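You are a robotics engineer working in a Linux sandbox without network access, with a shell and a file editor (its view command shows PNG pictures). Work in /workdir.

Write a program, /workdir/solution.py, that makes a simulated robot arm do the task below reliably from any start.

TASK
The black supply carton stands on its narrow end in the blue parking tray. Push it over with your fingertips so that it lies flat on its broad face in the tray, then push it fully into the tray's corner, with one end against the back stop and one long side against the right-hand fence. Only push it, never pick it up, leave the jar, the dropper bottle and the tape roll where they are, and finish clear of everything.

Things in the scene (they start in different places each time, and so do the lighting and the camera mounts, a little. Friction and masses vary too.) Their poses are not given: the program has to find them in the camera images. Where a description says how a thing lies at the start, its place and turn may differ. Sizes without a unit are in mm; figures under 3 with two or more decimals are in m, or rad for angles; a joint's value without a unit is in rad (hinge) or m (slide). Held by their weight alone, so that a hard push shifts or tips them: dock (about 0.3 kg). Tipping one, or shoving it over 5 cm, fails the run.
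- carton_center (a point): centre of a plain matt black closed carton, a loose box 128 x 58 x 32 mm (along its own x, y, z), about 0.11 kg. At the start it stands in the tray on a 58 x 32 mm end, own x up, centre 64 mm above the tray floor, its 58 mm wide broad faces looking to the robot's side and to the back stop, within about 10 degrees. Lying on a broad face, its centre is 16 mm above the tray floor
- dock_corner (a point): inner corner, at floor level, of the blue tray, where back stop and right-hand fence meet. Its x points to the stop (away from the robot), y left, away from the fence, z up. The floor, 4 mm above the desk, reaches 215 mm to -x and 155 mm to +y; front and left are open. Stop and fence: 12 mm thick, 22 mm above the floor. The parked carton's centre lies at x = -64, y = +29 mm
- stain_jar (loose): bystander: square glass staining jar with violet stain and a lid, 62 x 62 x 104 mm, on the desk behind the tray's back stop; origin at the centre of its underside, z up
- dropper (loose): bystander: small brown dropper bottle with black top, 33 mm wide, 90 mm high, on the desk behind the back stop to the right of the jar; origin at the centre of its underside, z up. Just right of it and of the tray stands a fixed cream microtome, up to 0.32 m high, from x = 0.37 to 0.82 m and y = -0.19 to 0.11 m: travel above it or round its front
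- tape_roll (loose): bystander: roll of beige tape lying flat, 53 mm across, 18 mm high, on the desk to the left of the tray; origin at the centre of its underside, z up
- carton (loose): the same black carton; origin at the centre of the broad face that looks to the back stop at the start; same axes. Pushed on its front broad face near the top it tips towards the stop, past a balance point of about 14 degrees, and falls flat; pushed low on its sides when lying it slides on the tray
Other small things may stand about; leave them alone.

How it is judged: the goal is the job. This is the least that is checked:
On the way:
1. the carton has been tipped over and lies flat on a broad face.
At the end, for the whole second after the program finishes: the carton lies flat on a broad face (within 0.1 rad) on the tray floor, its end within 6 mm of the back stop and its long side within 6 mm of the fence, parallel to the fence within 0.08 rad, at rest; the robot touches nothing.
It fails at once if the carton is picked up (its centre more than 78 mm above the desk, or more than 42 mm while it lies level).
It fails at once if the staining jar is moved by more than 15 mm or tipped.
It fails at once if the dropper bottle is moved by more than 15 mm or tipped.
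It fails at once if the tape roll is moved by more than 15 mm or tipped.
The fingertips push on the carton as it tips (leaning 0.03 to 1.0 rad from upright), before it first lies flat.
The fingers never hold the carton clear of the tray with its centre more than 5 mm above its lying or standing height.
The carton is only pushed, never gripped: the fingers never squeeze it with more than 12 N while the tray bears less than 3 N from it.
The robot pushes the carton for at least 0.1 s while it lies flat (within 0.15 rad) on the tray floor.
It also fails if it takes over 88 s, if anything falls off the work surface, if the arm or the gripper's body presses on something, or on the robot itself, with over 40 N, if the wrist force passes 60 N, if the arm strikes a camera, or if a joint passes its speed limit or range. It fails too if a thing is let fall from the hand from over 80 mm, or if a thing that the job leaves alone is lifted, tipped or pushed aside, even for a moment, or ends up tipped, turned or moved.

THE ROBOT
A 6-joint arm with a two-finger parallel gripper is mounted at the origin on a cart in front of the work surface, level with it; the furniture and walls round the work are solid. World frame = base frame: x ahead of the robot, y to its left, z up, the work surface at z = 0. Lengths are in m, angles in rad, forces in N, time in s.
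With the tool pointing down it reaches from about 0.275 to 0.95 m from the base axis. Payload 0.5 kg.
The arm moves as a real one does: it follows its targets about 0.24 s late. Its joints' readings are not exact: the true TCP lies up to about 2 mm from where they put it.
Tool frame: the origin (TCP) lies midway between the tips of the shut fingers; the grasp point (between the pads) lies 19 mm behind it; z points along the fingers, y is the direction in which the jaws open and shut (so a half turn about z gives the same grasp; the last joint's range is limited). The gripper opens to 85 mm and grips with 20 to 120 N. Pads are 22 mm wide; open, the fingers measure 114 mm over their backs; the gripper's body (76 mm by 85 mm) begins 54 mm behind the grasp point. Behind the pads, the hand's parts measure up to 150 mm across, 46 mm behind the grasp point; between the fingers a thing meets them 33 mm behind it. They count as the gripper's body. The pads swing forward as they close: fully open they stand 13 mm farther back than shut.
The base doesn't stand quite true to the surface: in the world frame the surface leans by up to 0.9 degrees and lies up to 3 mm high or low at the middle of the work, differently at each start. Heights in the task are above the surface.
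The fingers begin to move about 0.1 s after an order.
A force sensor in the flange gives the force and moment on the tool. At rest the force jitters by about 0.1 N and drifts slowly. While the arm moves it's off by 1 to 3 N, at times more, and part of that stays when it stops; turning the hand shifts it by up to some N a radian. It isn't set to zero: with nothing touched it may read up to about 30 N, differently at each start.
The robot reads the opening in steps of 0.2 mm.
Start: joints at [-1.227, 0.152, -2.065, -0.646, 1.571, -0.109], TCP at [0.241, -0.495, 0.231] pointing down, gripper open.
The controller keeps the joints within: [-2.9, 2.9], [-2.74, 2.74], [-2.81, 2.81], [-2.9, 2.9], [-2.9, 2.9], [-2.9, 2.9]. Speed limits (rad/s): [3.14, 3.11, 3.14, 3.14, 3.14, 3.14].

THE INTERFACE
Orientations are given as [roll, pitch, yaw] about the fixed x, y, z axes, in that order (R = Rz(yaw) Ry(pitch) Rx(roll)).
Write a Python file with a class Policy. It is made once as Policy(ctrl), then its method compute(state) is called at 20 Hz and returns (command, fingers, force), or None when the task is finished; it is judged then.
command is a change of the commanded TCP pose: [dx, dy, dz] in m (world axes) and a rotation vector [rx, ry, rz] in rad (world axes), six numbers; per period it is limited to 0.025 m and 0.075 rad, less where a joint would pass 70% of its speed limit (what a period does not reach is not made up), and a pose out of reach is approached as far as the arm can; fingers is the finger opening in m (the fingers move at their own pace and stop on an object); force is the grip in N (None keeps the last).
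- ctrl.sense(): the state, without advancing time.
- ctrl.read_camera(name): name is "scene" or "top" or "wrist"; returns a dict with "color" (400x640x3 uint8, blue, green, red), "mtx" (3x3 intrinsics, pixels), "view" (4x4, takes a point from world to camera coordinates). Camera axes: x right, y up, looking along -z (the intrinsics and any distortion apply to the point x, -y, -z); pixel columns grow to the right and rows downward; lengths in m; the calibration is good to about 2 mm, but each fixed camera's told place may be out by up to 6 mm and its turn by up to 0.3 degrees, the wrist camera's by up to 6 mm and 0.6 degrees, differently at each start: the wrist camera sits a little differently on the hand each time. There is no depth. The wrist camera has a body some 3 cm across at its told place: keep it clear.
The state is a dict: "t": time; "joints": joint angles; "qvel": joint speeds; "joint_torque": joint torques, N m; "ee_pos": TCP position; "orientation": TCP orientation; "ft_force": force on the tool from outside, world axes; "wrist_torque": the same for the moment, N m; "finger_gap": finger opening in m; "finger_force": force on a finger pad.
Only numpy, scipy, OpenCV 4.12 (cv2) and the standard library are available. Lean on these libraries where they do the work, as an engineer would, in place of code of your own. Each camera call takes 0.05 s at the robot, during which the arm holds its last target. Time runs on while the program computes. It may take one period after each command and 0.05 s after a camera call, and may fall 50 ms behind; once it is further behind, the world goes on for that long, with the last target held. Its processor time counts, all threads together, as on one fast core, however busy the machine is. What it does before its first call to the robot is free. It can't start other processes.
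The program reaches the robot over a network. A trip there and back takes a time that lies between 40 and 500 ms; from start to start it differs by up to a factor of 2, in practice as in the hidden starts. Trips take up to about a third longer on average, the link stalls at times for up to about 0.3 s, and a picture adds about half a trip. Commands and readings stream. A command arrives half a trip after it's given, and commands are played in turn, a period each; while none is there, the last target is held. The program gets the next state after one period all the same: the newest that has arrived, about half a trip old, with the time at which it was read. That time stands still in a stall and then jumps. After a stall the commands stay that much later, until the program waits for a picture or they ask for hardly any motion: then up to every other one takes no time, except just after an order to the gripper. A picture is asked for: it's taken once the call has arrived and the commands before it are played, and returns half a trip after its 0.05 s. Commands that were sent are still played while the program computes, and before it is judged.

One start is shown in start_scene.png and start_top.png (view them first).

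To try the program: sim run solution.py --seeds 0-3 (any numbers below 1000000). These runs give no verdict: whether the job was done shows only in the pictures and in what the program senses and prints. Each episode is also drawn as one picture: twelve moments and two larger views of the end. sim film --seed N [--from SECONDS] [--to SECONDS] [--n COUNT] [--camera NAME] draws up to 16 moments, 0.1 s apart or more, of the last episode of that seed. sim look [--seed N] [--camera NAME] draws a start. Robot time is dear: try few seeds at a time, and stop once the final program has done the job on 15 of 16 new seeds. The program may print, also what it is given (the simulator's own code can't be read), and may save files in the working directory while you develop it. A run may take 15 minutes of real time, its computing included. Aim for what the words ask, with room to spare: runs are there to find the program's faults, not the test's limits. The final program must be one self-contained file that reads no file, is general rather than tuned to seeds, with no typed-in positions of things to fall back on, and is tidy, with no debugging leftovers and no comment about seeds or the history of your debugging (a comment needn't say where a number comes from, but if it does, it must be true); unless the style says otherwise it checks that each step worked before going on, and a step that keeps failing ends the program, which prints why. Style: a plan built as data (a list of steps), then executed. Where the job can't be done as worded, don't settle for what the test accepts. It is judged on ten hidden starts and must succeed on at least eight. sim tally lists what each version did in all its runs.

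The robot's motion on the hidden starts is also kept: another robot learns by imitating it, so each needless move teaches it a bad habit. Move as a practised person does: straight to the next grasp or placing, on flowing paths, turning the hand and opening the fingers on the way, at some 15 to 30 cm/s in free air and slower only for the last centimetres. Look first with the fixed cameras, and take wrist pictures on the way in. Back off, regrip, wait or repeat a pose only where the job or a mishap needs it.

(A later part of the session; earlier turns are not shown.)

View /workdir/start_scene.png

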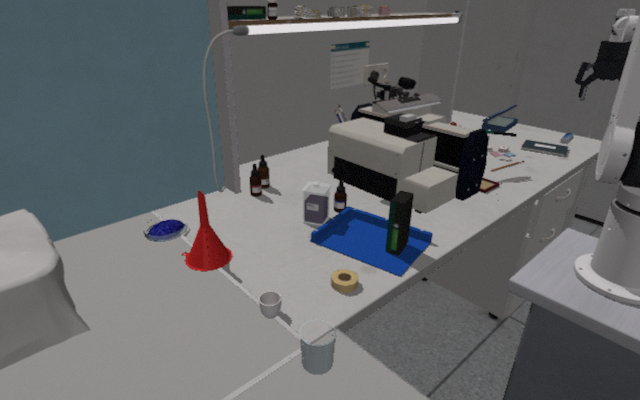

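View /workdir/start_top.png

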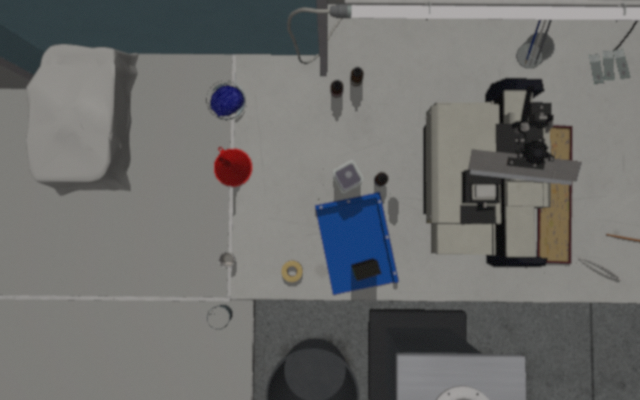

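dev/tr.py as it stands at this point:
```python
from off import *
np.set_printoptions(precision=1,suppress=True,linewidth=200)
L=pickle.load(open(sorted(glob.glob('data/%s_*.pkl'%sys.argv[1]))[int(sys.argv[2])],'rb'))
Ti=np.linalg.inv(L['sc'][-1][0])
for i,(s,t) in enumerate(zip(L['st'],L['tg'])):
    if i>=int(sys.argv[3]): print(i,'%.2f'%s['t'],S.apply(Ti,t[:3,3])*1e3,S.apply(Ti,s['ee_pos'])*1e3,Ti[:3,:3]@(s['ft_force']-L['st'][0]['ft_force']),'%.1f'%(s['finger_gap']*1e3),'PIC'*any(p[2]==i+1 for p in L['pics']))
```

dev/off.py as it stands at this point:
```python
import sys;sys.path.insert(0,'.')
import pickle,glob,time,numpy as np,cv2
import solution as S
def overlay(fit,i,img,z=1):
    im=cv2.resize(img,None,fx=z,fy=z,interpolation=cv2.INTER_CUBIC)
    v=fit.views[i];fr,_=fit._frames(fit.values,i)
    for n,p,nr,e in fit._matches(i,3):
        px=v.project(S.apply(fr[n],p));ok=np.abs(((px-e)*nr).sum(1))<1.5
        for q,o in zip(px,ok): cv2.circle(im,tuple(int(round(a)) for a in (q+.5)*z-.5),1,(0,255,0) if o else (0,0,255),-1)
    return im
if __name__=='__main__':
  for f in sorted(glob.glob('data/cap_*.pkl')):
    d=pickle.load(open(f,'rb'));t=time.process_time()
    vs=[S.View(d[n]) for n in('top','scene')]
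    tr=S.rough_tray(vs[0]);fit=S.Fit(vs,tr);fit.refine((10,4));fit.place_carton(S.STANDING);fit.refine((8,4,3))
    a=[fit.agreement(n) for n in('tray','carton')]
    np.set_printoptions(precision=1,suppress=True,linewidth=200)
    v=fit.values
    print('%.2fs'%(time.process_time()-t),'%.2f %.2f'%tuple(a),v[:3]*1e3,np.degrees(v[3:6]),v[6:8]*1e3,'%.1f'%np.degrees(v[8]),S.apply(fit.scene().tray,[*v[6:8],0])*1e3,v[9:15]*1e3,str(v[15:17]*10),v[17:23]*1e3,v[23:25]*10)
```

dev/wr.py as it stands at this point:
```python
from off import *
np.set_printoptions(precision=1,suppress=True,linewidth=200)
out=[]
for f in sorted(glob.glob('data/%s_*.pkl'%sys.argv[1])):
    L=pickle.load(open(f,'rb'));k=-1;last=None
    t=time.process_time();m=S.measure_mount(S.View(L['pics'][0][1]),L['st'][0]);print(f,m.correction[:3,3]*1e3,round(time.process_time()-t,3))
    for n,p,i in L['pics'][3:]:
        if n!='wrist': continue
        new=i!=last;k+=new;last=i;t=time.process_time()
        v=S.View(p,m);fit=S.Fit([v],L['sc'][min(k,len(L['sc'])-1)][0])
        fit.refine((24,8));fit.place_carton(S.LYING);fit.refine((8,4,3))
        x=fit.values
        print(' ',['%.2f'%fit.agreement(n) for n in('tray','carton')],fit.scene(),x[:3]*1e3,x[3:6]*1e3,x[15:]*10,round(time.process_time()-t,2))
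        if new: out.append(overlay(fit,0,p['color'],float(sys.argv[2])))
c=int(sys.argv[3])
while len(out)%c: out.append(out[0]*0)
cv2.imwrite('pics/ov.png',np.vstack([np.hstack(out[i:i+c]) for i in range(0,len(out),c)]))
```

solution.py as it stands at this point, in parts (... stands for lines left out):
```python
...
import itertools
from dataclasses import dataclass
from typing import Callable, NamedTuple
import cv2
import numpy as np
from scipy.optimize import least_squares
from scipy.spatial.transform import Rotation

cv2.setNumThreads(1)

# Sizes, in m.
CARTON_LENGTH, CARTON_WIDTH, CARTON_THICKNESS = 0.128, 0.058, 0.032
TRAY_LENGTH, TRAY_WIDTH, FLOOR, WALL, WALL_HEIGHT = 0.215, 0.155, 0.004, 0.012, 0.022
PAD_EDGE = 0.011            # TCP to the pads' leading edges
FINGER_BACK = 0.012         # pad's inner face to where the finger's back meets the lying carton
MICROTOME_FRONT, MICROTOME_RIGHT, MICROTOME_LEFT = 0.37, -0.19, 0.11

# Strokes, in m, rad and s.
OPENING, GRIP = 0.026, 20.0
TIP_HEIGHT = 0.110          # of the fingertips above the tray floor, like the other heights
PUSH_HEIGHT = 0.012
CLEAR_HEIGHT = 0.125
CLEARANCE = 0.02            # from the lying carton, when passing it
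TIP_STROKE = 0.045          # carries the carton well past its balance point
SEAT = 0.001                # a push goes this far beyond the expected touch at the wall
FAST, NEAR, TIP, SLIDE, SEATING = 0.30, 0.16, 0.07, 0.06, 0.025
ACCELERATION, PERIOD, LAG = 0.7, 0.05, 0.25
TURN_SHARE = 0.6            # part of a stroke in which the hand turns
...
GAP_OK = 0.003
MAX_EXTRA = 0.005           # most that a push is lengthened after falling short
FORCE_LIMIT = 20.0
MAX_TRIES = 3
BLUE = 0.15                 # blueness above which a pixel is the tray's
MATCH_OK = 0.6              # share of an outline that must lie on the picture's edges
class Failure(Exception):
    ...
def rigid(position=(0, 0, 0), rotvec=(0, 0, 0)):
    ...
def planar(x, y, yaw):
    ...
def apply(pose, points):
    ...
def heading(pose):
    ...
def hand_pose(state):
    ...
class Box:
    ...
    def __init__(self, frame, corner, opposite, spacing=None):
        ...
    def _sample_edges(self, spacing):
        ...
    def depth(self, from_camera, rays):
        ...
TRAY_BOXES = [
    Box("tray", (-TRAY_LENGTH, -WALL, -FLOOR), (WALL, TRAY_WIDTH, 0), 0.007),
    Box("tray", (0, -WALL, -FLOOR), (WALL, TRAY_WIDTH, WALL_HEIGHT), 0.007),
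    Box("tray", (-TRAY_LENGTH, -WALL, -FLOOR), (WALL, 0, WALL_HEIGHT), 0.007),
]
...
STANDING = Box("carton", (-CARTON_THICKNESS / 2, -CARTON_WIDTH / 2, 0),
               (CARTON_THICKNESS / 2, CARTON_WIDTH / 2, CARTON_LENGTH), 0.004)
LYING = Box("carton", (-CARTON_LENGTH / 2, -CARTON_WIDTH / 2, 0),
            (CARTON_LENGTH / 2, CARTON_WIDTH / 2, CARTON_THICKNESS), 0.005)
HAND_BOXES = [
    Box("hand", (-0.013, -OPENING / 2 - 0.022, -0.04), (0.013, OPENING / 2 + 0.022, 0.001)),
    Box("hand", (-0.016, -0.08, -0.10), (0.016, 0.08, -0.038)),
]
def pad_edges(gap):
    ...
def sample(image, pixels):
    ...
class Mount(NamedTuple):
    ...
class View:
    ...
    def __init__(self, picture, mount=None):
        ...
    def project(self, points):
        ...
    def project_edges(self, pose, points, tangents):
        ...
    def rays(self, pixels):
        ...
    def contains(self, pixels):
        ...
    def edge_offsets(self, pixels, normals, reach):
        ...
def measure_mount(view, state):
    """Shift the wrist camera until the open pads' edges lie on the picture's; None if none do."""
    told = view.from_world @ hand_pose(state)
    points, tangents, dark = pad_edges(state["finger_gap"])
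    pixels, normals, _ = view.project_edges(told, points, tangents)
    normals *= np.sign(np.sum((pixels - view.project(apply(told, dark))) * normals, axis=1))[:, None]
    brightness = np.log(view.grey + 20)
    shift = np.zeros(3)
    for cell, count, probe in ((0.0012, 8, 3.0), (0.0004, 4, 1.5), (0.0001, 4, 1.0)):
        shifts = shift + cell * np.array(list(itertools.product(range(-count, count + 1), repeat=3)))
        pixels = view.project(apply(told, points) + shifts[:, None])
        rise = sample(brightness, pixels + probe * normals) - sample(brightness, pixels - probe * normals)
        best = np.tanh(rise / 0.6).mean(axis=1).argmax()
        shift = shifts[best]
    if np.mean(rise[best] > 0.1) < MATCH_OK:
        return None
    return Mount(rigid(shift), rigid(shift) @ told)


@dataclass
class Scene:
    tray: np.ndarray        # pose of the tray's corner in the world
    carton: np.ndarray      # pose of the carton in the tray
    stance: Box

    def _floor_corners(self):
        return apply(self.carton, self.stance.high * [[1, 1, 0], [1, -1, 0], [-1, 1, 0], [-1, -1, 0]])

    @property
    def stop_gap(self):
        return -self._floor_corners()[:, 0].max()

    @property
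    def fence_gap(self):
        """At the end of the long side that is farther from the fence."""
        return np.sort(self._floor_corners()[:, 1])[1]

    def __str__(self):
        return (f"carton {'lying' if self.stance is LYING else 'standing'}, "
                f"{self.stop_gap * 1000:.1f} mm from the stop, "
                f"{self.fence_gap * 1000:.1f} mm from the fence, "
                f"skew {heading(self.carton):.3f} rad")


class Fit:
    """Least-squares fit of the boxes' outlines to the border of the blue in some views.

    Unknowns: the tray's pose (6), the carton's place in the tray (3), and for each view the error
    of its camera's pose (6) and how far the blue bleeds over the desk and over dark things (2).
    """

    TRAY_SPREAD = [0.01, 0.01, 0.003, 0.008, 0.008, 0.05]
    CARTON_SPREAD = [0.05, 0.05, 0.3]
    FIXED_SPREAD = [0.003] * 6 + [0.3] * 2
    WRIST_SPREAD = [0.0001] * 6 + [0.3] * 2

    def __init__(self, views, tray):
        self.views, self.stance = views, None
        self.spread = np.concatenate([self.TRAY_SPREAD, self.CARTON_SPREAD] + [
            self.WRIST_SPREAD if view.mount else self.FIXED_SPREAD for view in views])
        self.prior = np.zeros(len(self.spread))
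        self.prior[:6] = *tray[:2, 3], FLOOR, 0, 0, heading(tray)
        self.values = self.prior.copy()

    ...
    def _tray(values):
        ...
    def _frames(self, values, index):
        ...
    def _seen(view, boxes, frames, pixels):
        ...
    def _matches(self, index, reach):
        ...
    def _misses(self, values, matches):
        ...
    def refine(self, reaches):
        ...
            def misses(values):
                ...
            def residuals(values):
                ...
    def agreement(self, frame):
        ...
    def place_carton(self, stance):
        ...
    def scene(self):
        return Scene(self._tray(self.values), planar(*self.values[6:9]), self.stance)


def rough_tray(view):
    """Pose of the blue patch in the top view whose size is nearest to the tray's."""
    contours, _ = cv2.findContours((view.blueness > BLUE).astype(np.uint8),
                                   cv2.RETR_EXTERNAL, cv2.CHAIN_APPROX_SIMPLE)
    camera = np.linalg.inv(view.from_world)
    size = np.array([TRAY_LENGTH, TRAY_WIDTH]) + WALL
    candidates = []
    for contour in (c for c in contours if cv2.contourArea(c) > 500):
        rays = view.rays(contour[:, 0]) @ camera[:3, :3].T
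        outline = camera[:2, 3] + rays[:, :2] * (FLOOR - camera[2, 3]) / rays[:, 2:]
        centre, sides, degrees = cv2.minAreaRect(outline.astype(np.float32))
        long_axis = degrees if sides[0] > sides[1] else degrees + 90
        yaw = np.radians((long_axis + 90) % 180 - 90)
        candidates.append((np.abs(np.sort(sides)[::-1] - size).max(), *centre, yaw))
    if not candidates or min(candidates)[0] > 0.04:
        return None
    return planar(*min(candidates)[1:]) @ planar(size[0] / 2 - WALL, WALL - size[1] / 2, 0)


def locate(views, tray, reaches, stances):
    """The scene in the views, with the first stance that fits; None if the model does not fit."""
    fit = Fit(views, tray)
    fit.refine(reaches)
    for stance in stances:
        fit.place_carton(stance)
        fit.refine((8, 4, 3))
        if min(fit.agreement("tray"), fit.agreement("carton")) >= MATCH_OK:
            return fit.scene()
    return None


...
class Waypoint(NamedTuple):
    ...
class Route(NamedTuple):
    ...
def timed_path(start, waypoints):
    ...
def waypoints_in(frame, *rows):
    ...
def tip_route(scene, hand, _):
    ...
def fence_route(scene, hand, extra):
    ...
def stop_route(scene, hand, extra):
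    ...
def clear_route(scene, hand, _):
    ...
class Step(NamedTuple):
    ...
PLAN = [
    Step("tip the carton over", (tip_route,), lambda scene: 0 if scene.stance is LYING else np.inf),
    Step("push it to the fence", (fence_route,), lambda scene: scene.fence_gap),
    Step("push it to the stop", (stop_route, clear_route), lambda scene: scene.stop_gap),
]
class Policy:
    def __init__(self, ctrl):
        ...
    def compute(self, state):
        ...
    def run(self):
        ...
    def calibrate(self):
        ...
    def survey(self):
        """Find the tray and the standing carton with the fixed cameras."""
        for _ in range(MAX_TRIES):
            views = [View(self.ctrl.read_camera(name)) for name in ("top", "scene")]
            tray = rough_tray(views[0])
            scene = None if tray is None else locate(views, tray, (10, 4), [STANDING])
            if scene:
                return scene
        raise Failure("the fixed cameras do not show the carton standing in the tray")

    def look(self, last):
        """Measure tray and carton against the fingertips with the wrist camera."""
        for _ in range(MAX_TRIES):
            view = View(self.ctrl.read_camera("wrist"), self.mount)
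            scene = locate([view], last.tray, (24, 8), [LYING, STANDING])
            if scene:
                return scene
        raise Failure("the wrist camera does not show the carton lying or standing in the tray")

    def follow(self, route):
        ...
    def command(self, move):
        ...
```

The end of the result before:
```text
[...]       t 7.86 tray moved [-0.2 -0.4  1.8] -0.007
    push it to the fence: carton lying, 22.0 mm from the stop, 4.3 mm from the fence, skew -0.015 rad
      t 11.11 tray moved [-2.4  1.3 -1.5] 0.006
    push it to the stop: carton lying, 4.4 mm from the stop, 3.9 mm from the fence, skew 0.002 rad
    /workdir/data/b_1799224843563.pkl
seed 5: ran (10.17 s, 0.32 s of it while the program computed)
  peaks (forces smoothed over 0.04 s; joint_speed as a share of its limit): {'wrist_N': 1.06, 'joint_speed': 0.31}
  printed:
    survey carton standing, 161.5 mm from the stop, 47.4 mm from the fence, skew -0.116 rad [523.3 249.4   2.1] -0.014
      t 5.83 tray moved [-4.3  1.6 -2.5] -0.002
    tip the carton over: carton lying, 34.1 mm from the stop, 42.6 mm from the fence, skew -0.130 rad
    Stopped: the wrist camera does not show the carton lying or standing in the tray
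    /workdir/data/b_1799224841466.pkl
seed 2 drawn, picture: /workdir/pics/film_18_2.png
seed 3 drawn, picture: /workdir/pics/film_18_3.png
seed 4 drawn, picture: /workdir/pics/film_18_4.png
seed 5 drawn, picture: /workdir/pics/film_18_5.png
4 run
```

```bash
cd /workdir; export OMP_NUM_THREADS=1; python3 dev/wr.py b 1 3; python3 dev/tr.py b 2 80
```

View /workdir/pics/ov.png

```text
data/b_1799224840766.pkl [ 0.6  1.3 -1.8] 0.05
  ['1.00', '1.00'] carton lying, 36.3 mm from the stop, 44.1 mm from the fence, skew -0.098 rad [609.6 211.1  -1.7] [ -0.2  -5.7 180.9] [-0.7  0.1] 0.08
  ['1.00', '0.52'] carton lying, 35.3 mm from the stop, 10.4 mm from the fence, skew -0.022 rad [609.9 209.3   4. ] [ -0.   -0.7 183.3] [-0. -0.] 0.07
  ['1.00', '0.50'] carton lying, 35.3 mm from the stop, 11.0 mm from the fence, skew -0.020 rad [609.9 209.2   4. ] [ -0.1   0.1 183.4] [-0.  0.] 0.06
  ['1.00', '0.50'] carton lying, 35.2 mm from the stop, 10.7 mm from the fence, skew -0.021 rad [609.9 209.2   4. ] [ -0.1  -0.1 183.4] [-0. -0.] 0.07
data/b_1799224841466.pkl [ 1.7 -3.6  1.9] 0.045
  ['1.00', '1.00'] carton lying, 34.1 mm from the stop, 42.6 mm from the fence, skew -0.130 rad [519.1 251.1  -0.3] [ -0.5   3.9 -16.7] [-0.2  0.5] 0.07
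  ['1.00', '0.54'] carton lying, 33.1 mm from the stop, 9.3 mm from the fence, skew -0.045 rad [519.  250.4   4. ] [ -0.   -0.1 -19. ] [-0. -0.] 0.07
  ['1.00', '0.46'] carton lying, 32.9 mm from the stop, 13.0 mm from the fence, skew -0.044 rad [519.  250.4   4. ] [ -0.   0. -19.] [-0.  0.] 0.07
  ['1.00', '0.46'] carton lying, 32.8 mm from the stop, 12.9 mm from the fence, skew -0.044 rad [519.  250.4   4. ] [ -0.    0.  -18.8] [-0.  0.] 0.07
data/b_1799224843563.pkl [ 0.5 -1.8  5.2] 0.036
  ['0.98', '0.93'] carton lying, 23.3 mm from the stop, 43.1 mm from the fence, skew -0.099 rad [641.3 211.    3.3] [   2.2   12.5 -138.1] [0.7 1.1] 0.07
  ['1.00', '0.83'] carton lying, 22.0 mm from the stop, 4.3 mm from the fence, skew -0.015 rad [641.1 210.6   5.1] [   0.5   -1.  -145.1] [-0.  -0.2] 0.07
  ['1.00', '1.00'] carton lying, 4.4 mm from the stop, 3.9 mm from the fence, skew 0.002 rad [639.  212.3   3.6] [  -1.2   13.7 -139.1] [-0.4 -1.7] 0.07
data/b_1799224845059.pkl [1.  5.2 2.4] 0.033
  ['0.97', '1.00'] carton lying, 22.5 mm from the stop, 50.4 mm from the fence, skew -0.132 rad [690.8 182.8  -0.4] [  -0.6    3.4 -141.5] [0.  1.6] 0.08
  ['0.94', '0.52'] carton lying, 20.0 mm from the stop, 8.5 mm from the fence, skew -0.039 rad [690.  182.6   2.8] [   2.5    0.9 -143.5] [0.1 0. ] 0.07
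  ['0.94', '0.96'] carton lying, 20.1 mm from the stop, 5.9 mm from the fence, skew -0.038 rad [690.  182.7   2.3] [   2.1   -0.4 -143.8] [0.1 0. ] 0.07
  ['1.00', '1.00'] carton lying, 4.6 mm from the stop, 3.7 mm from the fence, skew -0.003 rad [688.3 183.2   0.1] [  -0.5    3.  -141.7] [-0.2  0.5] 0.07
80 4.63 [-160.4   71.   111.6] [-201.4   75.9  110.3] [ 5.  -1.1 -0.2] 26.1 
81 4.68 [-156.9   70.7  111.9] [-197.4   75.3  110.2] [ 5.  -1.5 -1. ] 26.1 
82 4.73 [-152.7   70.8  112.1] [-193.5   74.7  110.2] [ 4.8 -1.1  0.8] 26.1 
83 4.79 [-147.5   72.1  112.3] [-189.1   74.   110.4] [ 4.5 -2.3  1.1] 26.1 
84 4.83 [-141.9   75.2  112.2] [-186.1   73.6  110.6] [ 4.2 -0.6  1. ] 26.1 
85 4.88 [-136.    79.9  111.9] [-182.4   73.2  110.8] [ 4.1 -0.9  0.3] 26.1 
86 4.93 [-129.8   84.9  111.6] [-178.8   72.8  111. ] [ 3.3 -0.9  0.7] 26.1 
87 4.97 [-123.6   90.   111.3] [-175.9   72.4  111.2] [ 3.9 -1.1 -0.2] 26.1 
88 5.03 [-117.4   95.   111. ] [-171.8   71.9  111.5] [ 3.9 -0.7  0. ] 26.1 
89 5.08 [-111.1  100.   110.7] [-168.9   71.6  111.7] [ 3.7 -0.5 -0.3] 26.1 
90 5.13 [-104.9  105.   110.4] [-164.8   71.2  112. ] [ 3.9 -0.8 -0.2] 26.1 
91 5.18 [-98.7 110.1 110.1] [-161.1   71.   112.2] [ 4.3 -1.3  0.3] 26.1 
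92 5.23 [-92.5 115.1 109.8] [-157.1   71.2  112.5] [ 4.3 -2.3 -0.8] 26.1 
93 5.28 [-86.3 120.1 109.5] [-152.5   72.2  112.7] [ 3.9 -1.5  0.5] 26.1 
94 5.33 [-81.  124.4 109.2] [-147.5   74.2  112.9] [ 4.3 -1.8  0.1] 26.1 
95 5.38 [-77.1 127.6 109. ] [-142.1   77.1  112.9] [ 3.3 -1.6  0. ] 26.1 
96 5.43 [-74.6 129.6 108.9] [-136.5   80.7  112.7] [ 3.4 -1.  -0.3] 26.1 
97 5.48 [-73.5 130.5 108.8] [-130.5   84.6  112.5] [ 4.4 -1.8 -0.6] 26.1 
98 5.53 [-73.1 130.8 108.8] [-124.4   88.6  112.2] [ 4.3 -1.2 -0.7] 26.1 
99 5.58 [-73.4 131.  108. ] [-118.    92.8  111.8] [ 4.7 -0.8  0.2] 26.1 PIC
100 6.02 [-74.3 131.5 105.6] [-74.9 124.2 109.3] [ 5.  -0.7 -0. ] 26.1 
101 6.07 [-75.8 132.3 101.6] [-74.  125.8 109.2] [ 4.9 -1.6 -0.6] 26.1 
102 6.12 [-77.9 133.4  95.9] [-73.6 127.1 109.4] [ 4.3 -1.6 -0.5] 26.1 
103 6.16 [-80.6 134.8  88.7] [-73.4 127.9 109.5] [ 4.6 -1.8 -0.5] 26.1 
104 6.22 [-83.3 136.3  79.6] [-73.3 128.8 109.4] [ 5.  -1.5  0.9] 26.1 
105 6.26 [-85.5 137.5  68.5] [-73.6 129.3 108.7] [ 4.7 -1.5  1.4] 26.1 
106 6.31 [-86.8 138.2  57.7] [-74.3 130.  107.1] [ 4.2 -2.5  0.4] 26.1 
107 6.37 [-87.3 138.5  48.2] [-74.2 131.9 104.9] [ 3.9 -1.9  1.2] 26.1 
108 6.42 [-87.4 138.6  39.9] [-74.4 133.8 101.8] [ 5.5 -1.4  1.4] 26.1 
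109 6.46 [-87.4 138.6  31.9] [-75.5 135.1  97.5] [ 4.9 -1.2  0.8] 26.1 
110 6.53 [-87.4 138.6  24.2] [-78.4 136.5  87.2] [ 5.  -0.6  1.1] 26.1 
111 6.57 [-87.4 137.8  18.3] [-80.4 137.   79.6] [ 4.9 -0.3  0.9] 26.1 
112 6.62 [-87.4 135.9  14.5] [-82.3 137.6  70.1] [ 4.7 -1.5  0.4] 26.1 
113 6.67 [-87.4 133.2  12.5] [-83.6 138.1  61. ] [ 5.2 -1.   0. ] 26.1 
114 6.72 [-87.4 129.5  12.1] [-84.6 138.5  51. ] [ 4.1 -0.7  0.2] 26.1 
115 6.77 [-87.4 124.7  12.1] [-85.1 138.6  44.3] [ 4.6 -0.9 -0.5] 26.1 
116 6.82 [-87.4 121.2  12.1] [-85.5 138.5  36.7] [ 5.2 -0.  -0.3] 26.1 
117 6.87 [-87.4 118.2  12.1] [-86.1 138.   29.9] [ 5.4 -1.1 -0.8] 26.1 
118 6.92 [-87.4 115.2  12.1] [-87.2 137.3  24.3] [ 4.9 -0.6  0.5] 26.1 
119 6.97 [-87.4 112.2  12.1] [-88.4 136.   20.2] [ 5.5 -1.  -0.9] 26.1 
120 7.02 [-87.4 109.2  12. ] [-89.  133.8  17.5] [ 4.8 -0.1  0.2] 26.1 
121 7.08 [-87.4 106.2  12. ] [-88.9 130.4  15.9] [ 4.6 -1.3  0.9] 26.1 
122 7.11 [-87.4 103.2  12. ] [-88.7 128.1  15.1] [ 5.  -0.6 -0.2] 26.1 
123 7.17 [-87.4 100.2  12. ] [-88.5 123.9  13.5] [ 5.4 -0.7  0.2] 26.1 
124 7.22 [-87.4  97.2  12. ] [-88.3 120.5  12.3] [5.5 0.2 2. ] 26.1 
125 7.26 [-87.4  94.5  12. ] [-88.1 117.7  11.4] [4.9 0.8 2.1] 26.1 
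126 7.32 [-87.4  93.   12. ] [-88.  113.8  10.8] [5.3 0.4 1.7] 26.1 
127 7.38 [-87.4  91.8  12. ] [-87.9 110.   10.8] [5.  0.  0.4] 26.1 
128 7.42 [-87.4  90.5  12. ] [-87.9 106.7  11. ] [ 4.7 -0.3 -0.5] 26.1 
129 7.47 [-87.4  89.3  12. ] [-87.9 104.   11.1] [ 5.3 -0.5 -0.9] 26.1 
130 7.52 [-87.4  88.1  12. ] [-87.7 101.   11.4] [ 4.1 -0.6 -0.6] 26.1 
131 7.56 [-87.4  87.9  12. ] [-87.6  98.8  11.7] [ 4.7 -0.2  0.1] 26.1 
132 7.62 [-87.4  87.9  12. ] [-87.4  95.8  12.1] [ 5.6 -0.6 -0.7] 26.1 
133 7.66 [-87.4  87.9  12. ] [-87.3  94.6  12.2] [ 5.1 -0.1 -0.5] 26.1 
134 7.72 [-87.4  87.9  12. ] [-87.2  92.4  12.4] [ 5.3 -0.  -0.7] 26.1 
135 7.77 [-87.4  87.9  12. ] [-87.1  91.2  12.5] [ 5.8 -0.3 -0.5] 26.1 
136 7.81 [-87.4  87.9  12. ] [-87.1  90.2  12.5] [ 5.8 -0.4 -0.8] 26.1 
137 7.86 [-88.   88.5  12. ] [-87.1  89.3  12.5] [ 5.7  0.1 -0.4] 26.1 PIC
138 8.11 [-89.8  90.4  12. ] [-87.1  87.7  12.6] [ 5.1  0.2 -0.6] 26.1 
139 8.16 [-92.9  93.5  12.1] [-87.1  87.6  12.6] [ 5.4  0.3 -0.8] 26.1 
140 8.20 [-97.2  97.8  12.2] [-87.1  87.6  12.6] [ 5.5  0.4 -0.8] 26.1 
141 8.26 [-103.   102.7   12.2] [-87.2  87.6  12.6] [ 5.5  0.8 -0.7] 26.1 
142 8.32 [-109.6  106.1   12.3] [-87.2  87.5  12.7] [ 5.5  0.8 -0.9] 26.1 
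143 8.36 [-117.   107.8   12.2] [-87.3  87.5  12.7] [ 5.4  0.6 -0.6] 26.1 
144 8.42 [-125.   108.1   12.1] [-87.9  87.9  12.8] [ 5.5 -1.2 -0.4] 26.1 
145 8.46 [-133.   108.1   12. ] [-89.5  89.4  12.8] [ 4.9 -1.6 -0.1] 26.1 
146 8.51 [-141.   108.2   11.9] [-92.7  92.3  12.9] [ 5.6 -1.4 -0.5] 26.1 
147 8.56 [-149.   108.2   11.8] [-97.1  95.7  12.9] [ 5.1 -1.9 -0.2] 26.1 
148 8.60 [-156.9  107.6   11.7] [-101.6   98.6   12.9] [ 5.4 -1.5 -0.4] 26.1 
149 8.64 [-164.   105.6   11.5] [-106.8  101.    12.9] [ 6.4 -1.7 -0.1] 26.1 
150 8.70 [-169.5  102.3   11.5] [-114.7  103.6   12.8] [ 5.4 -1.   0.1] 26.1 
151 8.76 [-173.7   97.8   11.4] [-123.1  105.2   12.7] [ 5.9 -0.6 -0.4] 26.1 
152 8.81 [-176.6   91.9   11.3] [-130.5  106.2   12.6] [ 5.9 -1.5 -0. ] 26.1 
153 8.85 [-178.4   84.4   11.3] [-136.7  106.6   12.6] [ 4.9 -0.4 -0.2] 26.1 
154 8.91 [-178.7   76.4   11.2] [-145.4  106.4   12.5] [ 5.3 -0.7  0.3] 26.1 
155 8.96 [-178.8   68.4   11.2] [-152.4  105.4   12.4] [ 6.2 -0.1  0.1] 26.1 
156 9.02 [-178.8   60.4   11.2] [-159.7  103.    12.3] [ 5.8 -0.7  0. ] 26.1 
157 9.06 [-178.9   52.4   11.1] [-164.1  100.4   12.2] [ 5.  -0.3  0.4] 26.1 
158 9.11 [-178.9   44.8   11.1] [-169.1   96.8   12.2] [ 5.4 -0.5  0.9] 26.1 
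159 9.16 [-178.1   38.8   11.1] [-173.4   92.5   12.1] [ 4.6 -0.2  0.3] 26.1 
160 9.21 [-176.2   35.    11.1] [-176.3   86.9   12. ] [4.8 0.2 1.4] 26.1 
161 9.26 [-173.5   33.1   11.1] [-178.1   80.5   12. ] [ 5.  -1.  -0.2] 26.1 
162 9.31 [-169.8   32.6   11.2] [-179.3   73.4   12. ] [ 4.9 -0.5  0.7] 26.1 
163 9.36 [-165.    32.6   11.3] [-179.7   65.9   11.9] [ 5.1 -0.8  0.5] 26.1 
164 9.40 [-161.6   32.6   11.3] [-179.6   59.6   11.9] [ 4.1 -0.4  0.2] 26.1 
165 9.46 [-158.6   32.6   11.4] [-178.8   51.5   11.8] [ 5.2 -1.8  0.5] 26.1 
166 9.52 [-155.6   32.5   11.4] [-177.2   45.    11.8] [ 5.6 -1.7  0.5] 26.1 
167 9.56 [-152.6   32.5   11.4] [-175.4   41.5   11.8] [ 5.  -2.1  0.2] 26.1 
168 9.61 [-149.7   32.5   11.5] [-172.9   38.2   11.8] [ 5.4 -1.4 -0.2] 26.1 
169 9.66 [-148.1   32.5   11.5] [-170.7   35.6   11.9] [ 4.9 -0.8  0.1] 26.1 
170 9.71 [-146.8   32.5   11.5] [-167.8   34.    12.6] [ 4.4 -1.8  0.1] 26.1 
171 9.75 [-145.6   32.5   11.5] [-164.9   33.4   13.4] [ 4.8 -1.2  0.7] 26.1 
172 9.82 [-144.3   32.5   11.6] [-159.9   33.1   14.3] [ 5.6 -1.5 -0. ] 26.1 
173 9.85 [-143.1   32.5   11.6] [-157.6   33.    14.3] [ 4.  -1.6  0.4] 26.1 
174 9.91 [-142.6   32.5   11.6] [-154.2   32.9   14. ] [ 3.1 -1.1  1.3] 26.1 
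175 9.94 [-142.6   32.5   11.6] [-152.6   32.7   13.7] [ 3.9 -1.1  1.6] 26.1 
176 10.01 [-142.6   32.5   11.6] [-150.    32.5   13.2] [ 3.  -1.2  1.2] 26.1 
177 10.06 [-142.6   32.5   11.6] [-148.3   32.4   12.8] [ 3.1 -0.8  0.9] 26.1 
178 10.10 [-142.6   32.5   11.6] [-147.    32.3   12.6] [ 3.4 -0.6  1.1] 26.1 
179 10.16 [-142.6   32.5   11.6] [-145.5   32.2   12.5] [ 3.  -1.2  2. ] 26.1 
180 10.22 [-143.4   32.5   12. ] [-144.3   32.2   12.5] [ 3.5 -0.6  1.9] 26.1 
181 10.26 [-145.8   32.5   13.1] [-143.8   32.1   12.4] [ 3.  -1.2  1.7] 26.1 
182 10.32 [-149.3   32.5   14.9] [-143.3   32.1   12.4] [ 3.1 -1.3  1.8] 26.1 
183 10.36 [-152.1   32.5   17.6] [-143.    32.1   12.4] [ 3.  -1.3  1.7] 26.1 
184 10.40 [-154.1   32.5   22.3] [-142.9   32.1   12.4] [ 2.8 -1.1  2. ] 26.1 
185 10.46 [-154.9   32.5   29. ] [-142.9   32.    12.3] [ 3.4 -1.2  0.9] 26.1 
186 10.51 [-155.    32.4   37.6] [-142.9   32.    12.3] [ 3.5 -1.2  1. ] 26.1 
187 10.56 [-155.1   32.4   47.9] [-142.9   32.    12.4] [ 4.9 -1.2 -0.1] 26.1 
188 10.61 [-155.3   32.4   60. ] [-143.9   31.4   12.9] [ 4.7 -0.6 -0.1] 26.1 
189 10.66 [-155.5   32.3   73.5] [-145.8   30.6   14.5] [ 5.2 -1.  -0.9] 26.1 
190 10.71 [-155.7   32.3   86. ] [-148.2   30.1   17.7] [ 5.  -1.3 -1.4] 26.1 
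191 10.76 [-155.8   32.2   96.7] [-150.3   30.    22.6] [ 4.7 -1.7 -1.3] 26.1 
192 10.79 [-155.9   32.2  105.7] [-151.2   30.2   27. ] [ 5.2 -1.4 -1.4] 26.1 
193 10.85 [-156.1   32.2  112.9] [-152.2   30.5   36.2] [ 4.8 -0.6 -1. ] 26.1 
194 10.91 [-156.1   32.1  118.3] [-152.7   30.7   47.2] [ 4.9 -1.3 -0.6] 26.1 
195 10.96 [-156.2   32.1  122.1] [-153.1   30.7   57.6] [ 5.9 -1.2 -0.2] 26.1 
196 11.01 [-156.2   32.1  123.5] [-153.9   30.5   68.2] [ 4.9 -0.8  0.2] 26.1 
197 11.06 [-156.2   32.1  124.4] [-154.9   30.    78.3] [ 4.6 -0.4  0.1] 26.1 
198 11.11 [-156.2   32.1  124.4] [-155.8   29.6   87.7] [ 4.6 -1.6 -0.3] 26.1 PIC
```

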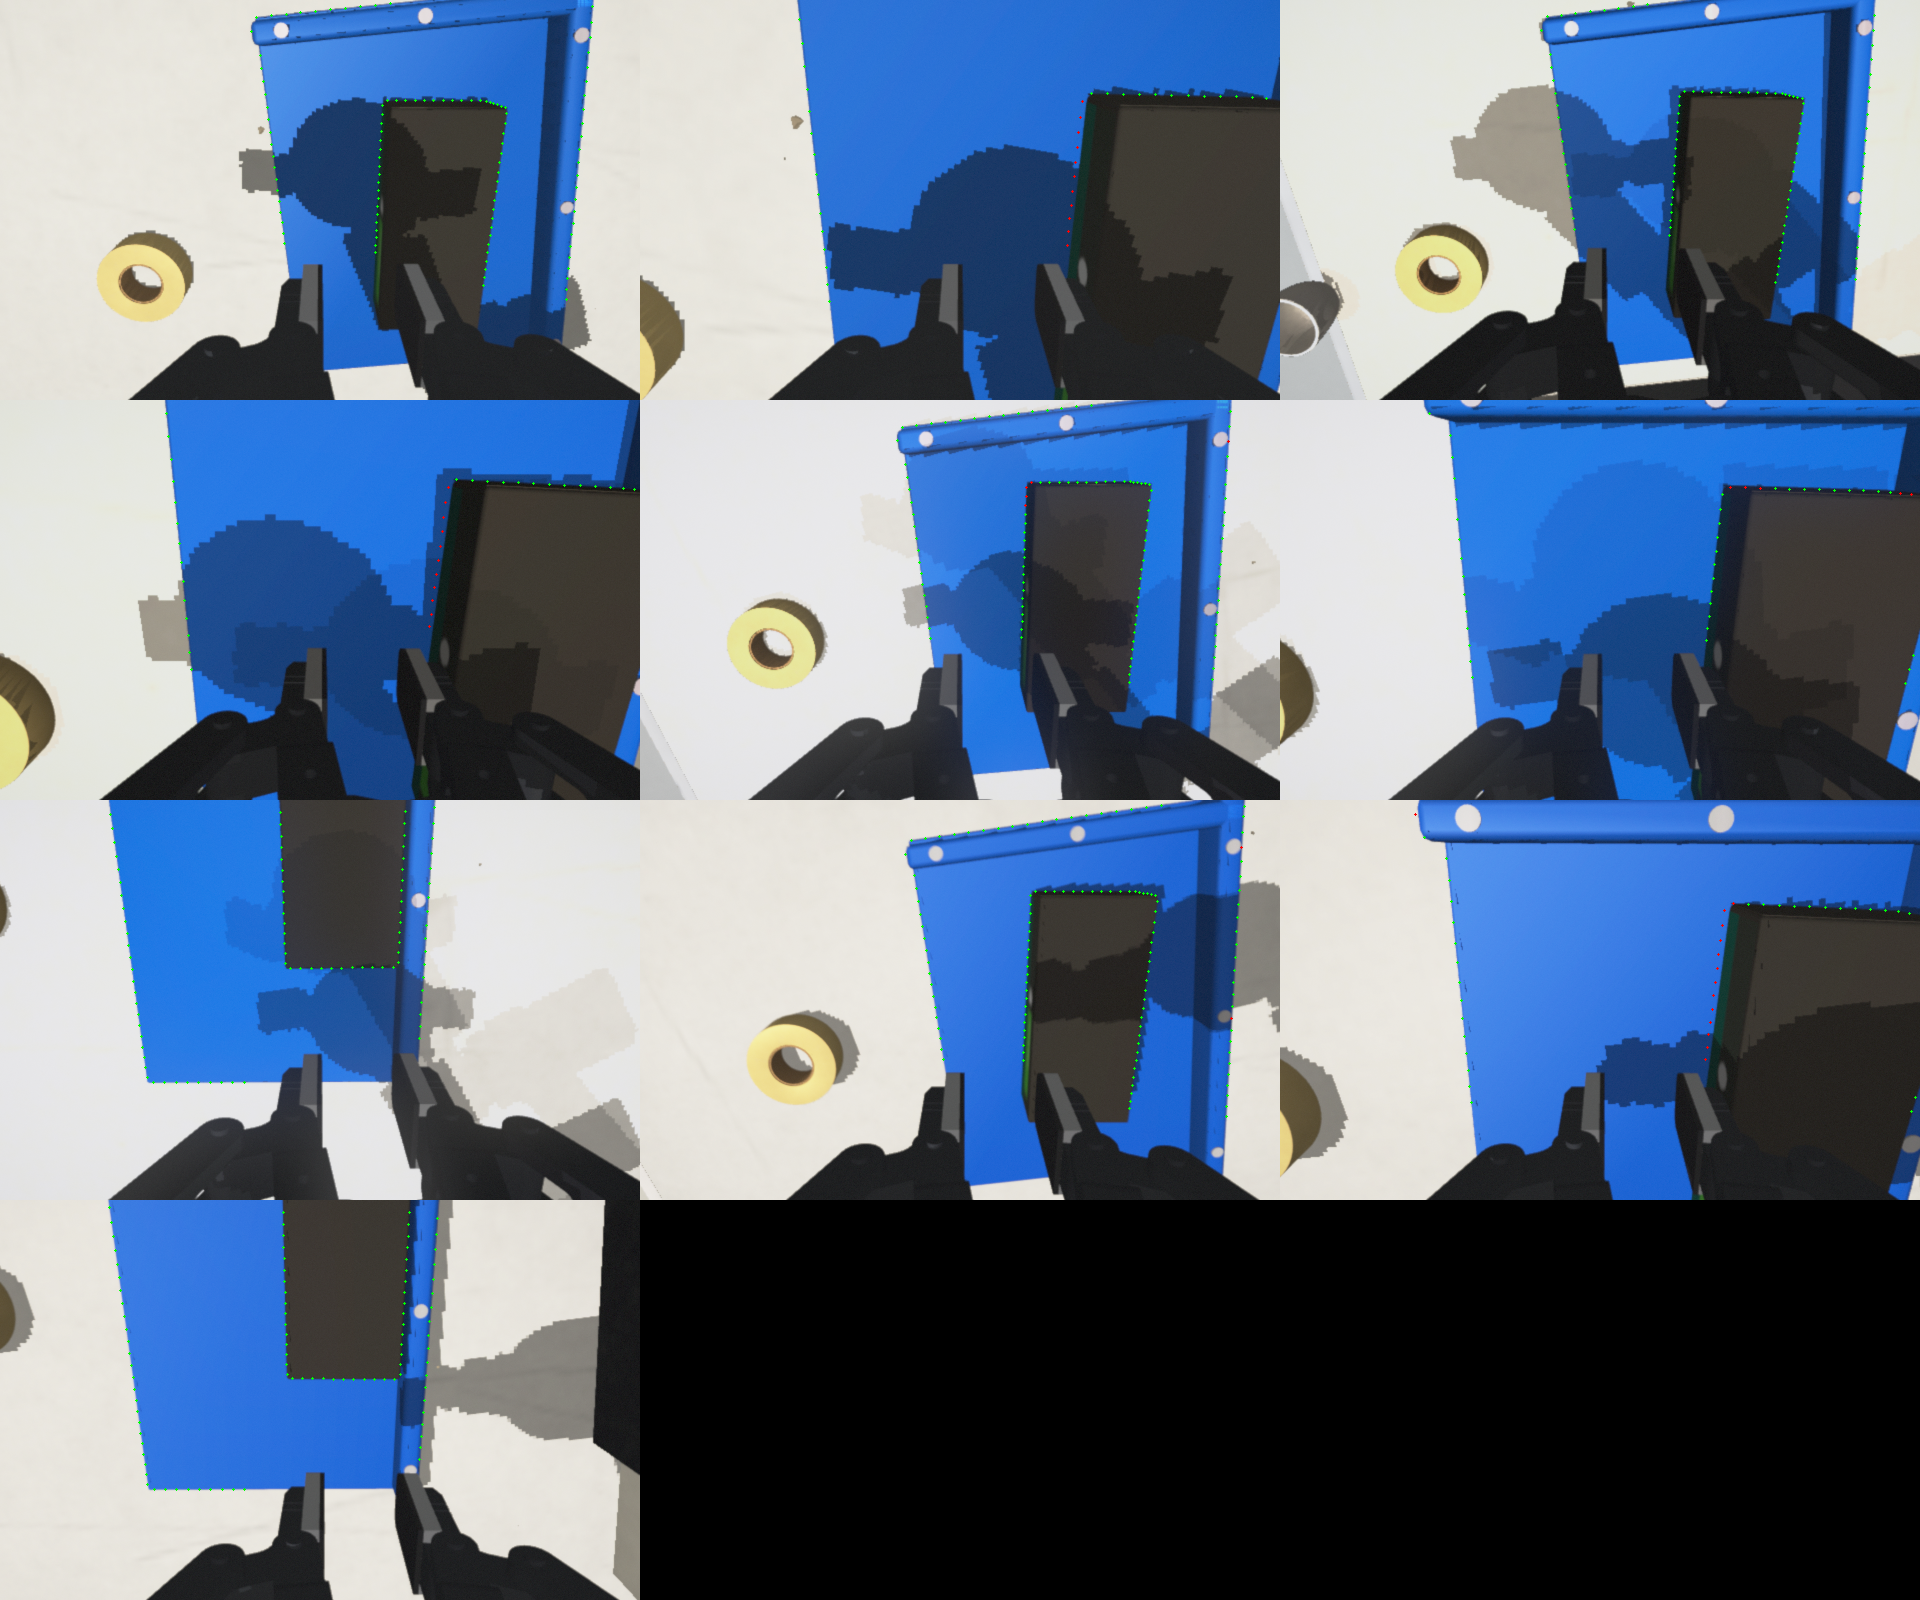

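```bash
cd /workdir; python3 - <<'E'
s=open('solution.py').read()
def rep(a,b):
    global s
    assert s.count(a)==1,(a,s.count(a)); s=s.replace(a,b)
rep('''    TRAY_SPREAD = [0.01, 0.01, 0.003, 0.008, 0.008, 0.05]
''','''    ROUGH_TRAY_SPREAD = [0.01, 0.01, 0.003, 0.008, 0.008, 0.05]
    KNOWN_TRAY_SPREAD = [0.003, 0.003, 0.0004, 0.002, 0.002, 0.02]
''')
rep('''    def __init__(self, views, tray):
        self.views, self.stance = views, None
        self.spread = np.concatenate([self.TRAY_SPREAD, self.CARTON_SPREAD] + [''','''    def __init__(self, views, tray, known):
        """`tray` is the expected pose; `known` if the wrist camera has measured it before."""
        self.views, self.stance = views, None
        tray_spread = self.KNOWN_TRAY_SPREAD if known else self.ROUGH_TRAY_SPREAD
        self.spread = np.concatenate([tray_spread, self.CARTON_SPREAD] + [''')
rep("self.prior[:6] = *tray[:2, 3], FLOOR, 0, 0, heading(tray)","self.prior[:6] = *tray[:3, 3], -tray[1, 2], tray[0, 2], heading(tray)")
rep("    return planar(*min(candidates)[1:]) @ planar(size[0] / 2 - WALL, WALL - size[1] / 2, 0)","    return planar(*min(candidates)[1:]) @ rigid((size[0] / 2 - WALL, WALL - size[1] / 2, FLOOR))")
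rep('''    stance: Box

''','''    stance: Box
    close_up: bool          # measured with the wrist camera

''')
rep("planar(*self.values[6:9]), self.stance)","planar(*self.values[6:9]), self.stance,\n                     close_up=self.views[0].mount is not None)")
rep("def locate(views, tray, reaches, stances):","def locate(fit, reaches, stances):")
rep('''    fit = Fit(views, tray)
    fit.refine(reaches)
''','''    fit.refine(reaches)
''')
rep("fit.refine((8, 4, 3))","fit.refine((*reaches, 3))")
rep("locate(views, tray, (10, 4), [STANDING])","locate(Fit(views, tray, False), (10, 4), [STANDING])")
rep("locate([view], last.tray, (24, 8),","locate(Fit([view], last.tray, last.close_up), (32, 12, 5),")
rep("FINGER_BACK = 0.012 ","FINGER_BACK = 0.0145")
open('solution.py','w').write(s)
E
cat > dev/wr.py <<'E'
from off import *
np.set_printoptions(precision=1,suppress=True,linewidth=200)
out=[]
if len(sys.argv)>4:
    L_,W,T,H=np.array(eval(sys.argv[4]))*1e-3
    S.TRAY_BOXES[:]=[S.Box("tray",(-L_,-T,-.004),(T,W,0),.007),S.Box("tray",(0,-T,-.004),(T,W,H),.007),S.Box("tray",(-L_,-T,-.004),(T,0,H),.007)]
for f in sorted(glob.glob('data/%s_*.pkl'%sys.argv[1])):
    L=pickle.load(open(f,'rb'));last=None
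    m=S.measure_mount(S.View(L['pics'][0][1]),L['st'][0])
    vs=[S.View(p[1]) for p in L['pics'][1:3]];sc=S.locate(S.Fit(vs,S.rough_tray(vs[0]),False),(10,4),[S.STANDING])
    print(f,m.correction[:3,3]*1e3,'z %.1f'%(sc.tray[2,3]*1e3))
    for n,p,i in L['pics'][3:]:
        if n!='wrist' or i==last: continue
        last=i;t=time.process_time()
        fit=S.Fit([S.View(p,m)],sc.tray,sc.close_up);S.locate(fit,(32,12,5),[S.LYING]);t=time.process_time()-t
        new=fit.scene();x=fit.values
        ms=np.concatenate([q for _,q in fit._misses(x,[list(fit._matches(0,3))])])
        print(' ',['%.2f'%fit.agreement(n) for n in('tray','carton')],'%.2f'%np.nanmean(abs(ms)),'stop %.1f fence %.1f cy %.1f skew %.3f'%(new.stop_gap*1e3,new.fence_gap*1e3,x[7]*1e3-29,x[8]),'mv',S.apply(np.linalg.inv(sc.tray),x[:3])*1e3,'z %.1f'%(x[2]*1e3),x[3:5]*1e3,x[15:]*10,round(t,2))
        sc=new;out.append(overlay(fit,0,p['color'],float(sys.argv[2])))
c=int(sys.argv[3])
while len(out)%c: out.append(out[0]*0)
cv2.imwrite('pics/ov.png',np.vstack([np.hstack(out[i:i+c]) for i in range(0,len(out),c)]))
E
export OMP_NUM_THREADS=1; for d in "[215,155,12,22]" "[215,155,11.6,20.5]" "[215,155,11.4,19.5]"; do echo $d; python3 dev/wr.py '[ab]' 1 3 $d; done
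python3 - <<'E'
import pickle,cv2,glob,numpy as np
L=pickle.load(open('data/b_1799224845059.pkl','rb'));a=L['pics'][3][1]['color'];b=L['pics'][4][1]['color']
M=pickle.load(open('data/a_1799224507862.pkl','rb'));c=M['pics'][3][1]['color']
z=lambda i:cv2.resize(i,None,fx=6,fy=6,interpolation=cv2.INTER_CUBIC)
cv2.imwrite('pics/z.png',np.hstack([z(a[:110,250:350]),z(b[:110,120:220]),z(c[:110,540:640])]))
E
```

View /workdir/pics/z.png

```text
[215,155,12,22]
data/a_1799224507286.pkl [-3.7  3.4  0.6] z 2.7
  ['0.98', '0.84'] 0.13 stop 30.4 fence 44.0 cy 42.1 skew -0.028 mv [-0.5 -1.  -3.2] z -0.5 [-4.2 18.5] [0.1 0.8] 0.09
data/a_1799224507862.pkl [2.4 4.3 0.4] z 2.8
  ['0.96', '1.00'] 0.12 stop 15.8 fence 62.9 cy 58.8 skew 0.063 mv [-2.5  6.3 -0.8] z 2.1 [9.1 5.9] [ 0.1 -0.4] 0.08
data/b_1799224840766.pkl [ 0.6  1.3 -1.8] z 2.4
  ['0.98', '1.00'] 0.13 stop 36.4 fence 44.0 cy 37.6 skew -0.099 mv [-1.2  4.9 -3.9] z -1.5 [-1.5 -8.9] [-0.4 -0.4] 0.08
  ['1.00', '1.00'] 0.10 stop 36.2 fence 4.8 cy 3.6 skew -0.019 mv [-0.  0.  0.] z -1.5 [-1.5 -8.9] [ 0.  -0.1] 0.08
data/b_1799224841466.pkl [ 1.7 -3.6  1.9] z 2.1
  ['1.00', '1.00'] 0.10 stop 33.9 fence 42.8 cy 34.3 skew -0.130 mv [-4.4  1.5 -3. ] z -0.8 [7.7 4.8] [0.3 1.4] 0.08
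  ['1.00', '0.96'] 0.09 stop 33.2 fence 5.9 cy 2.9 skew -0.048 mv [-0.   0.7  0. ] z -0.8 [7.7 4.8] [ 0. -0.] 0.08
data/b_1799224843563.pkl [ 0.5 -1.8  5.2] z 3.2
  ['0.98', '0.93'] 0.10 stop 23.2 fence 43.0 cy 36.6 skew -0.099 mv [1.  2.6 0.2] z 3.4 [-1.9 15.9] [0.5 0.7] 0.08
  ['1.00', '0.86'] 0.32 stop 22.4 fence 3.8 cy 2.6 skew -0.018 mv [0.6 0.3 0.2] z 3.5 [-1.7 16. ] [-0.  -1.1] 0.08
  ['1.00', '1.00'] 0.07 stop 4.7 fence 3.8 cy 3.7 skew 0.002 mv [-2.8  0.7 -0.1] z 3.5 [-1.9 16.4] [-0.7 -1.5] 0.08
data/b_1799224845059.pkl [1.  5.2 2.4] z -0.2
  ['0.97', '1.00'] 0.09 stop 22.4 fence 50.7 cy 41.9 skew -0.133 mv [-3.8 -0.6 -0.4] z -0.7 [4.5 1.5] [1.  2.1] 0.08
  ['0.94', '1.00'] 0.15 stop 20.4 fence 5.2 cy 2.5 skew -0.041 mv [-0.7  0.7  0.1] z -0.6 [4.8 1.8] [ 0.2 -1.1] 0.08
  ['1.00', '1.00'] 0.04 stop 4.7 fence 3.9 cy 3.7 skew -0.003 mv [-1.7 -0.6 -0. ] z -0.6 [4.7 2.2] [-0.2 -0.7] 0.08
[215,155,11.6,20.5]
data/a_1799224507286.pkl [-3.7  3.4  0.6] z 3.0
  ['0.98', '0.83'] 0.11 stop 30.6 fence 44.5 cy 42.7 skew -0.028 mv [-0.3 -1.5 -1.7] z 1.3 [-7.8 16.3] [1.2 2.9] 0.08
data/a_1799224507862.pkl [2.4 4.3 0.4] z 3.1
  ['0.96', '1.00'] 0.12 stop 16.0 fence 63.3 cy 59.2 skew 0.063 mv [-2.   6.3  0.9] z 4.0 [4.5 7. ] [1.3 1.9] 0.09
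data/b_1799224840766.pkl [ 0.6  1.3 -1.8] z 2.7
  ['1.00', '1.00'] 0.13 stop 36.5 fence 44.6 cy 38.2 skew -0.099 mv [-0.9  4.4 -2.5] z 0.2 [-5.2 -9.8] [0.9 2.1] 0.09
  ['1.00', '1.00'] 0.09 stop 36.4 fence 5.7 cy 4.4 skew -0.020 mv [ 0.  -0.1 -0. ] z 0.2 [-5.1 -9.8] [0. 0.] 0.08
data/b_1799224841466.pkl [ 1.7 -3.6  1.9] z 2.5
  ['1.00', '1.00'] 0.11 stop 34.0 fence 43.5 cy 34.9 skew -0.130 mv [-3.8  1.  -1.6] z 1.0 [4. 4.] [1.7 4.1] 0.08
  ['1.00', '1.00'] 0.08 stop 33.6 fence 6.8 cy 3.7 skew -0.048 mv [0.  0.5 0. ] z 1.0 [4. 4.] [0. 0.] 0.07
data/b_1799224843563.pkl [ 0.5 -1.8  5.2] z 3.5
  ['1.00', '0.93'] 0.11 stop 23.3 fence 43.6 cy 37.2 skew -0.099 mv [1.5 2.4 1.7] z 5.2 [-5.6 15.8] [1.8 3.3] 0.08
  ['1.00', '0.86'] 0.32 stop 22.0 fence 4.8 cy 3.4 skew -0.022 mv [ 0.2  0.4 -0.3] z 4.9 [-6.  15.1] [0.  2.5] 0.09
  ['1.00', '1.00'] 0.08 stop 5.0 fence 4.2 cy 4.1 skew 0.002 mv [-2.3  0.4 -0. ] z 4.9 [-5.6 15.8] [1.  1.3] 0.09
data/b_1799224845059.pkl [1.  5.2 2.4] z 0.3
  ['0.97', '1.00'] 0.10 stop 22.4 fence 51.2 cy 42.5 skew -0.132 mv [-2.9 -1.1  0.9] z 1.1 [0.  1.9] [2.3 4.8] 0.09
  ['1.00', '1.00'] 0.11 stop 20.1 fence 5.9 cy 3.2 skew -0.042 mv [-1.1  0.7 -0.2] z 0.9 [-0.   1.5] [0.1 1.3] 0.09
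  ['1.00', '1.00'] 0.05 stop 5.0 fence 4.3 cy 4.1 skew -0.003 mv [-1.1 -0.9 -0. ] z 0.9 [0.4 2. ] [1.2 2.2] 0.09
[215,155,11.4,19.5]
data/a_1799224507286.pkl [-3.7  3.4  0.6] z 3.2
  ['0.98', '0.83'] 0.11 stop 30.7 fence 44.8 cy 43.0 skew -0.027 mv [-0.3 -1.8 -0.8] z 2.5 [-10.5  15.3] [1.8 4.2] 0.09
data/a_1799224507862.pkl [2.4 4.3 0.4] z 3.3
  ['0.96', '1.00'] 0.13 stop 16.1 fence 63.6 cy 59.5 skew 0.063 mv [-1.8  6.2  1.8] z 5.2 [1.7 7.6] [2.  3.3] 0.09
data/b_1799224840766.pkl [ 0.6  1.3 -1.8] z 2.9
  ['1.00', '1.00'] 0.13 stop 36.5 fence 45.0 cy 38.5 skew -0.098 mv [-0.8  4.2 -1.6] z 1.3 [ -7.5 -10.4] [1.7 3.7] 0.09
  ['1.00', '1.00'] 0.10 stop 36.5 fence 6.1 cy 4.9 skew -0.020 mv [ 0.  -0.2 -0. ] z 1.3 [ -7.5 -10.4] [-0.  0.] 0.08
data/b_1799224841466.pkl [ 1.7 -3.6  1.9] z 2.7
  ['1.00', '1.00'] 0.12 stop 34.1 fence 43.9 cy 35.3 skew -0.130 mv [-3.5  0.8 -0.6] z 2.1 [1.4 3.6] [2.5 5.8] 0.09
  ['1.00', '1.00'] 0.07 stop 33.8 fence 7.2 cy 4.2 skew -0.047 mv [0.  0.4 0. ] z 2.1 [1.4 3.6] [0. 0.] 0.08
data/b_1799224843563.pkl [ 0.5 -1.8  5.2] z 3.7
  ['1.00', '0.93'] 0.12 stop 23.4 fence 43.9 cy 37.5 skew -0.098 mv [1.7 2.2 2.6] z 6.3 [-8.5 15.6] [2.6 4.9] 0.09
  ['1.00', '0.86'] 0.37 stop 21.9 fence 5.1 cy 3.8 skew -0.021 mv [-0.1  0.4 -0.5] z 5.8 [-9.1 14.6] [0.  3.9] 0.08
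  ['1.00', '1.00'] 0.10 stop 5.1 fence 4.4 cy 4.3 skew 0.003 mv [-2.   0.3 -0. ] z 5.8 [-8.4 15.4] [1.7 3. ] 0.09
data/b_1799224845059.pkl [1.  5.2 2.4] z 0.5
  ['0.97', '1.00'] 0.10 stop 22.4 fence 51.6 cy 42.8 skew -0.132 mv [-2.7 -1.2  1.8] z 2.2 [-2.6  2.2] [3.1 6.5] 0.08
  ['1.00', '0.96'] 0.16 stop 20.1 fence 6.5 cy 3.7 skew -0.044 mv [-1.2  0.7 -0.2] z 2.0 [-2.9  1.8] [-0.   1.3] 0.08
  ['1.00', '1.00'] 0.07 stop 5.2 fence 4.5 cy 4.3 skew -0.003 mv [-1.  -1.  -0.1] z 1.9 [-2.5  2.1] [1.3 4.4] 0.08
```

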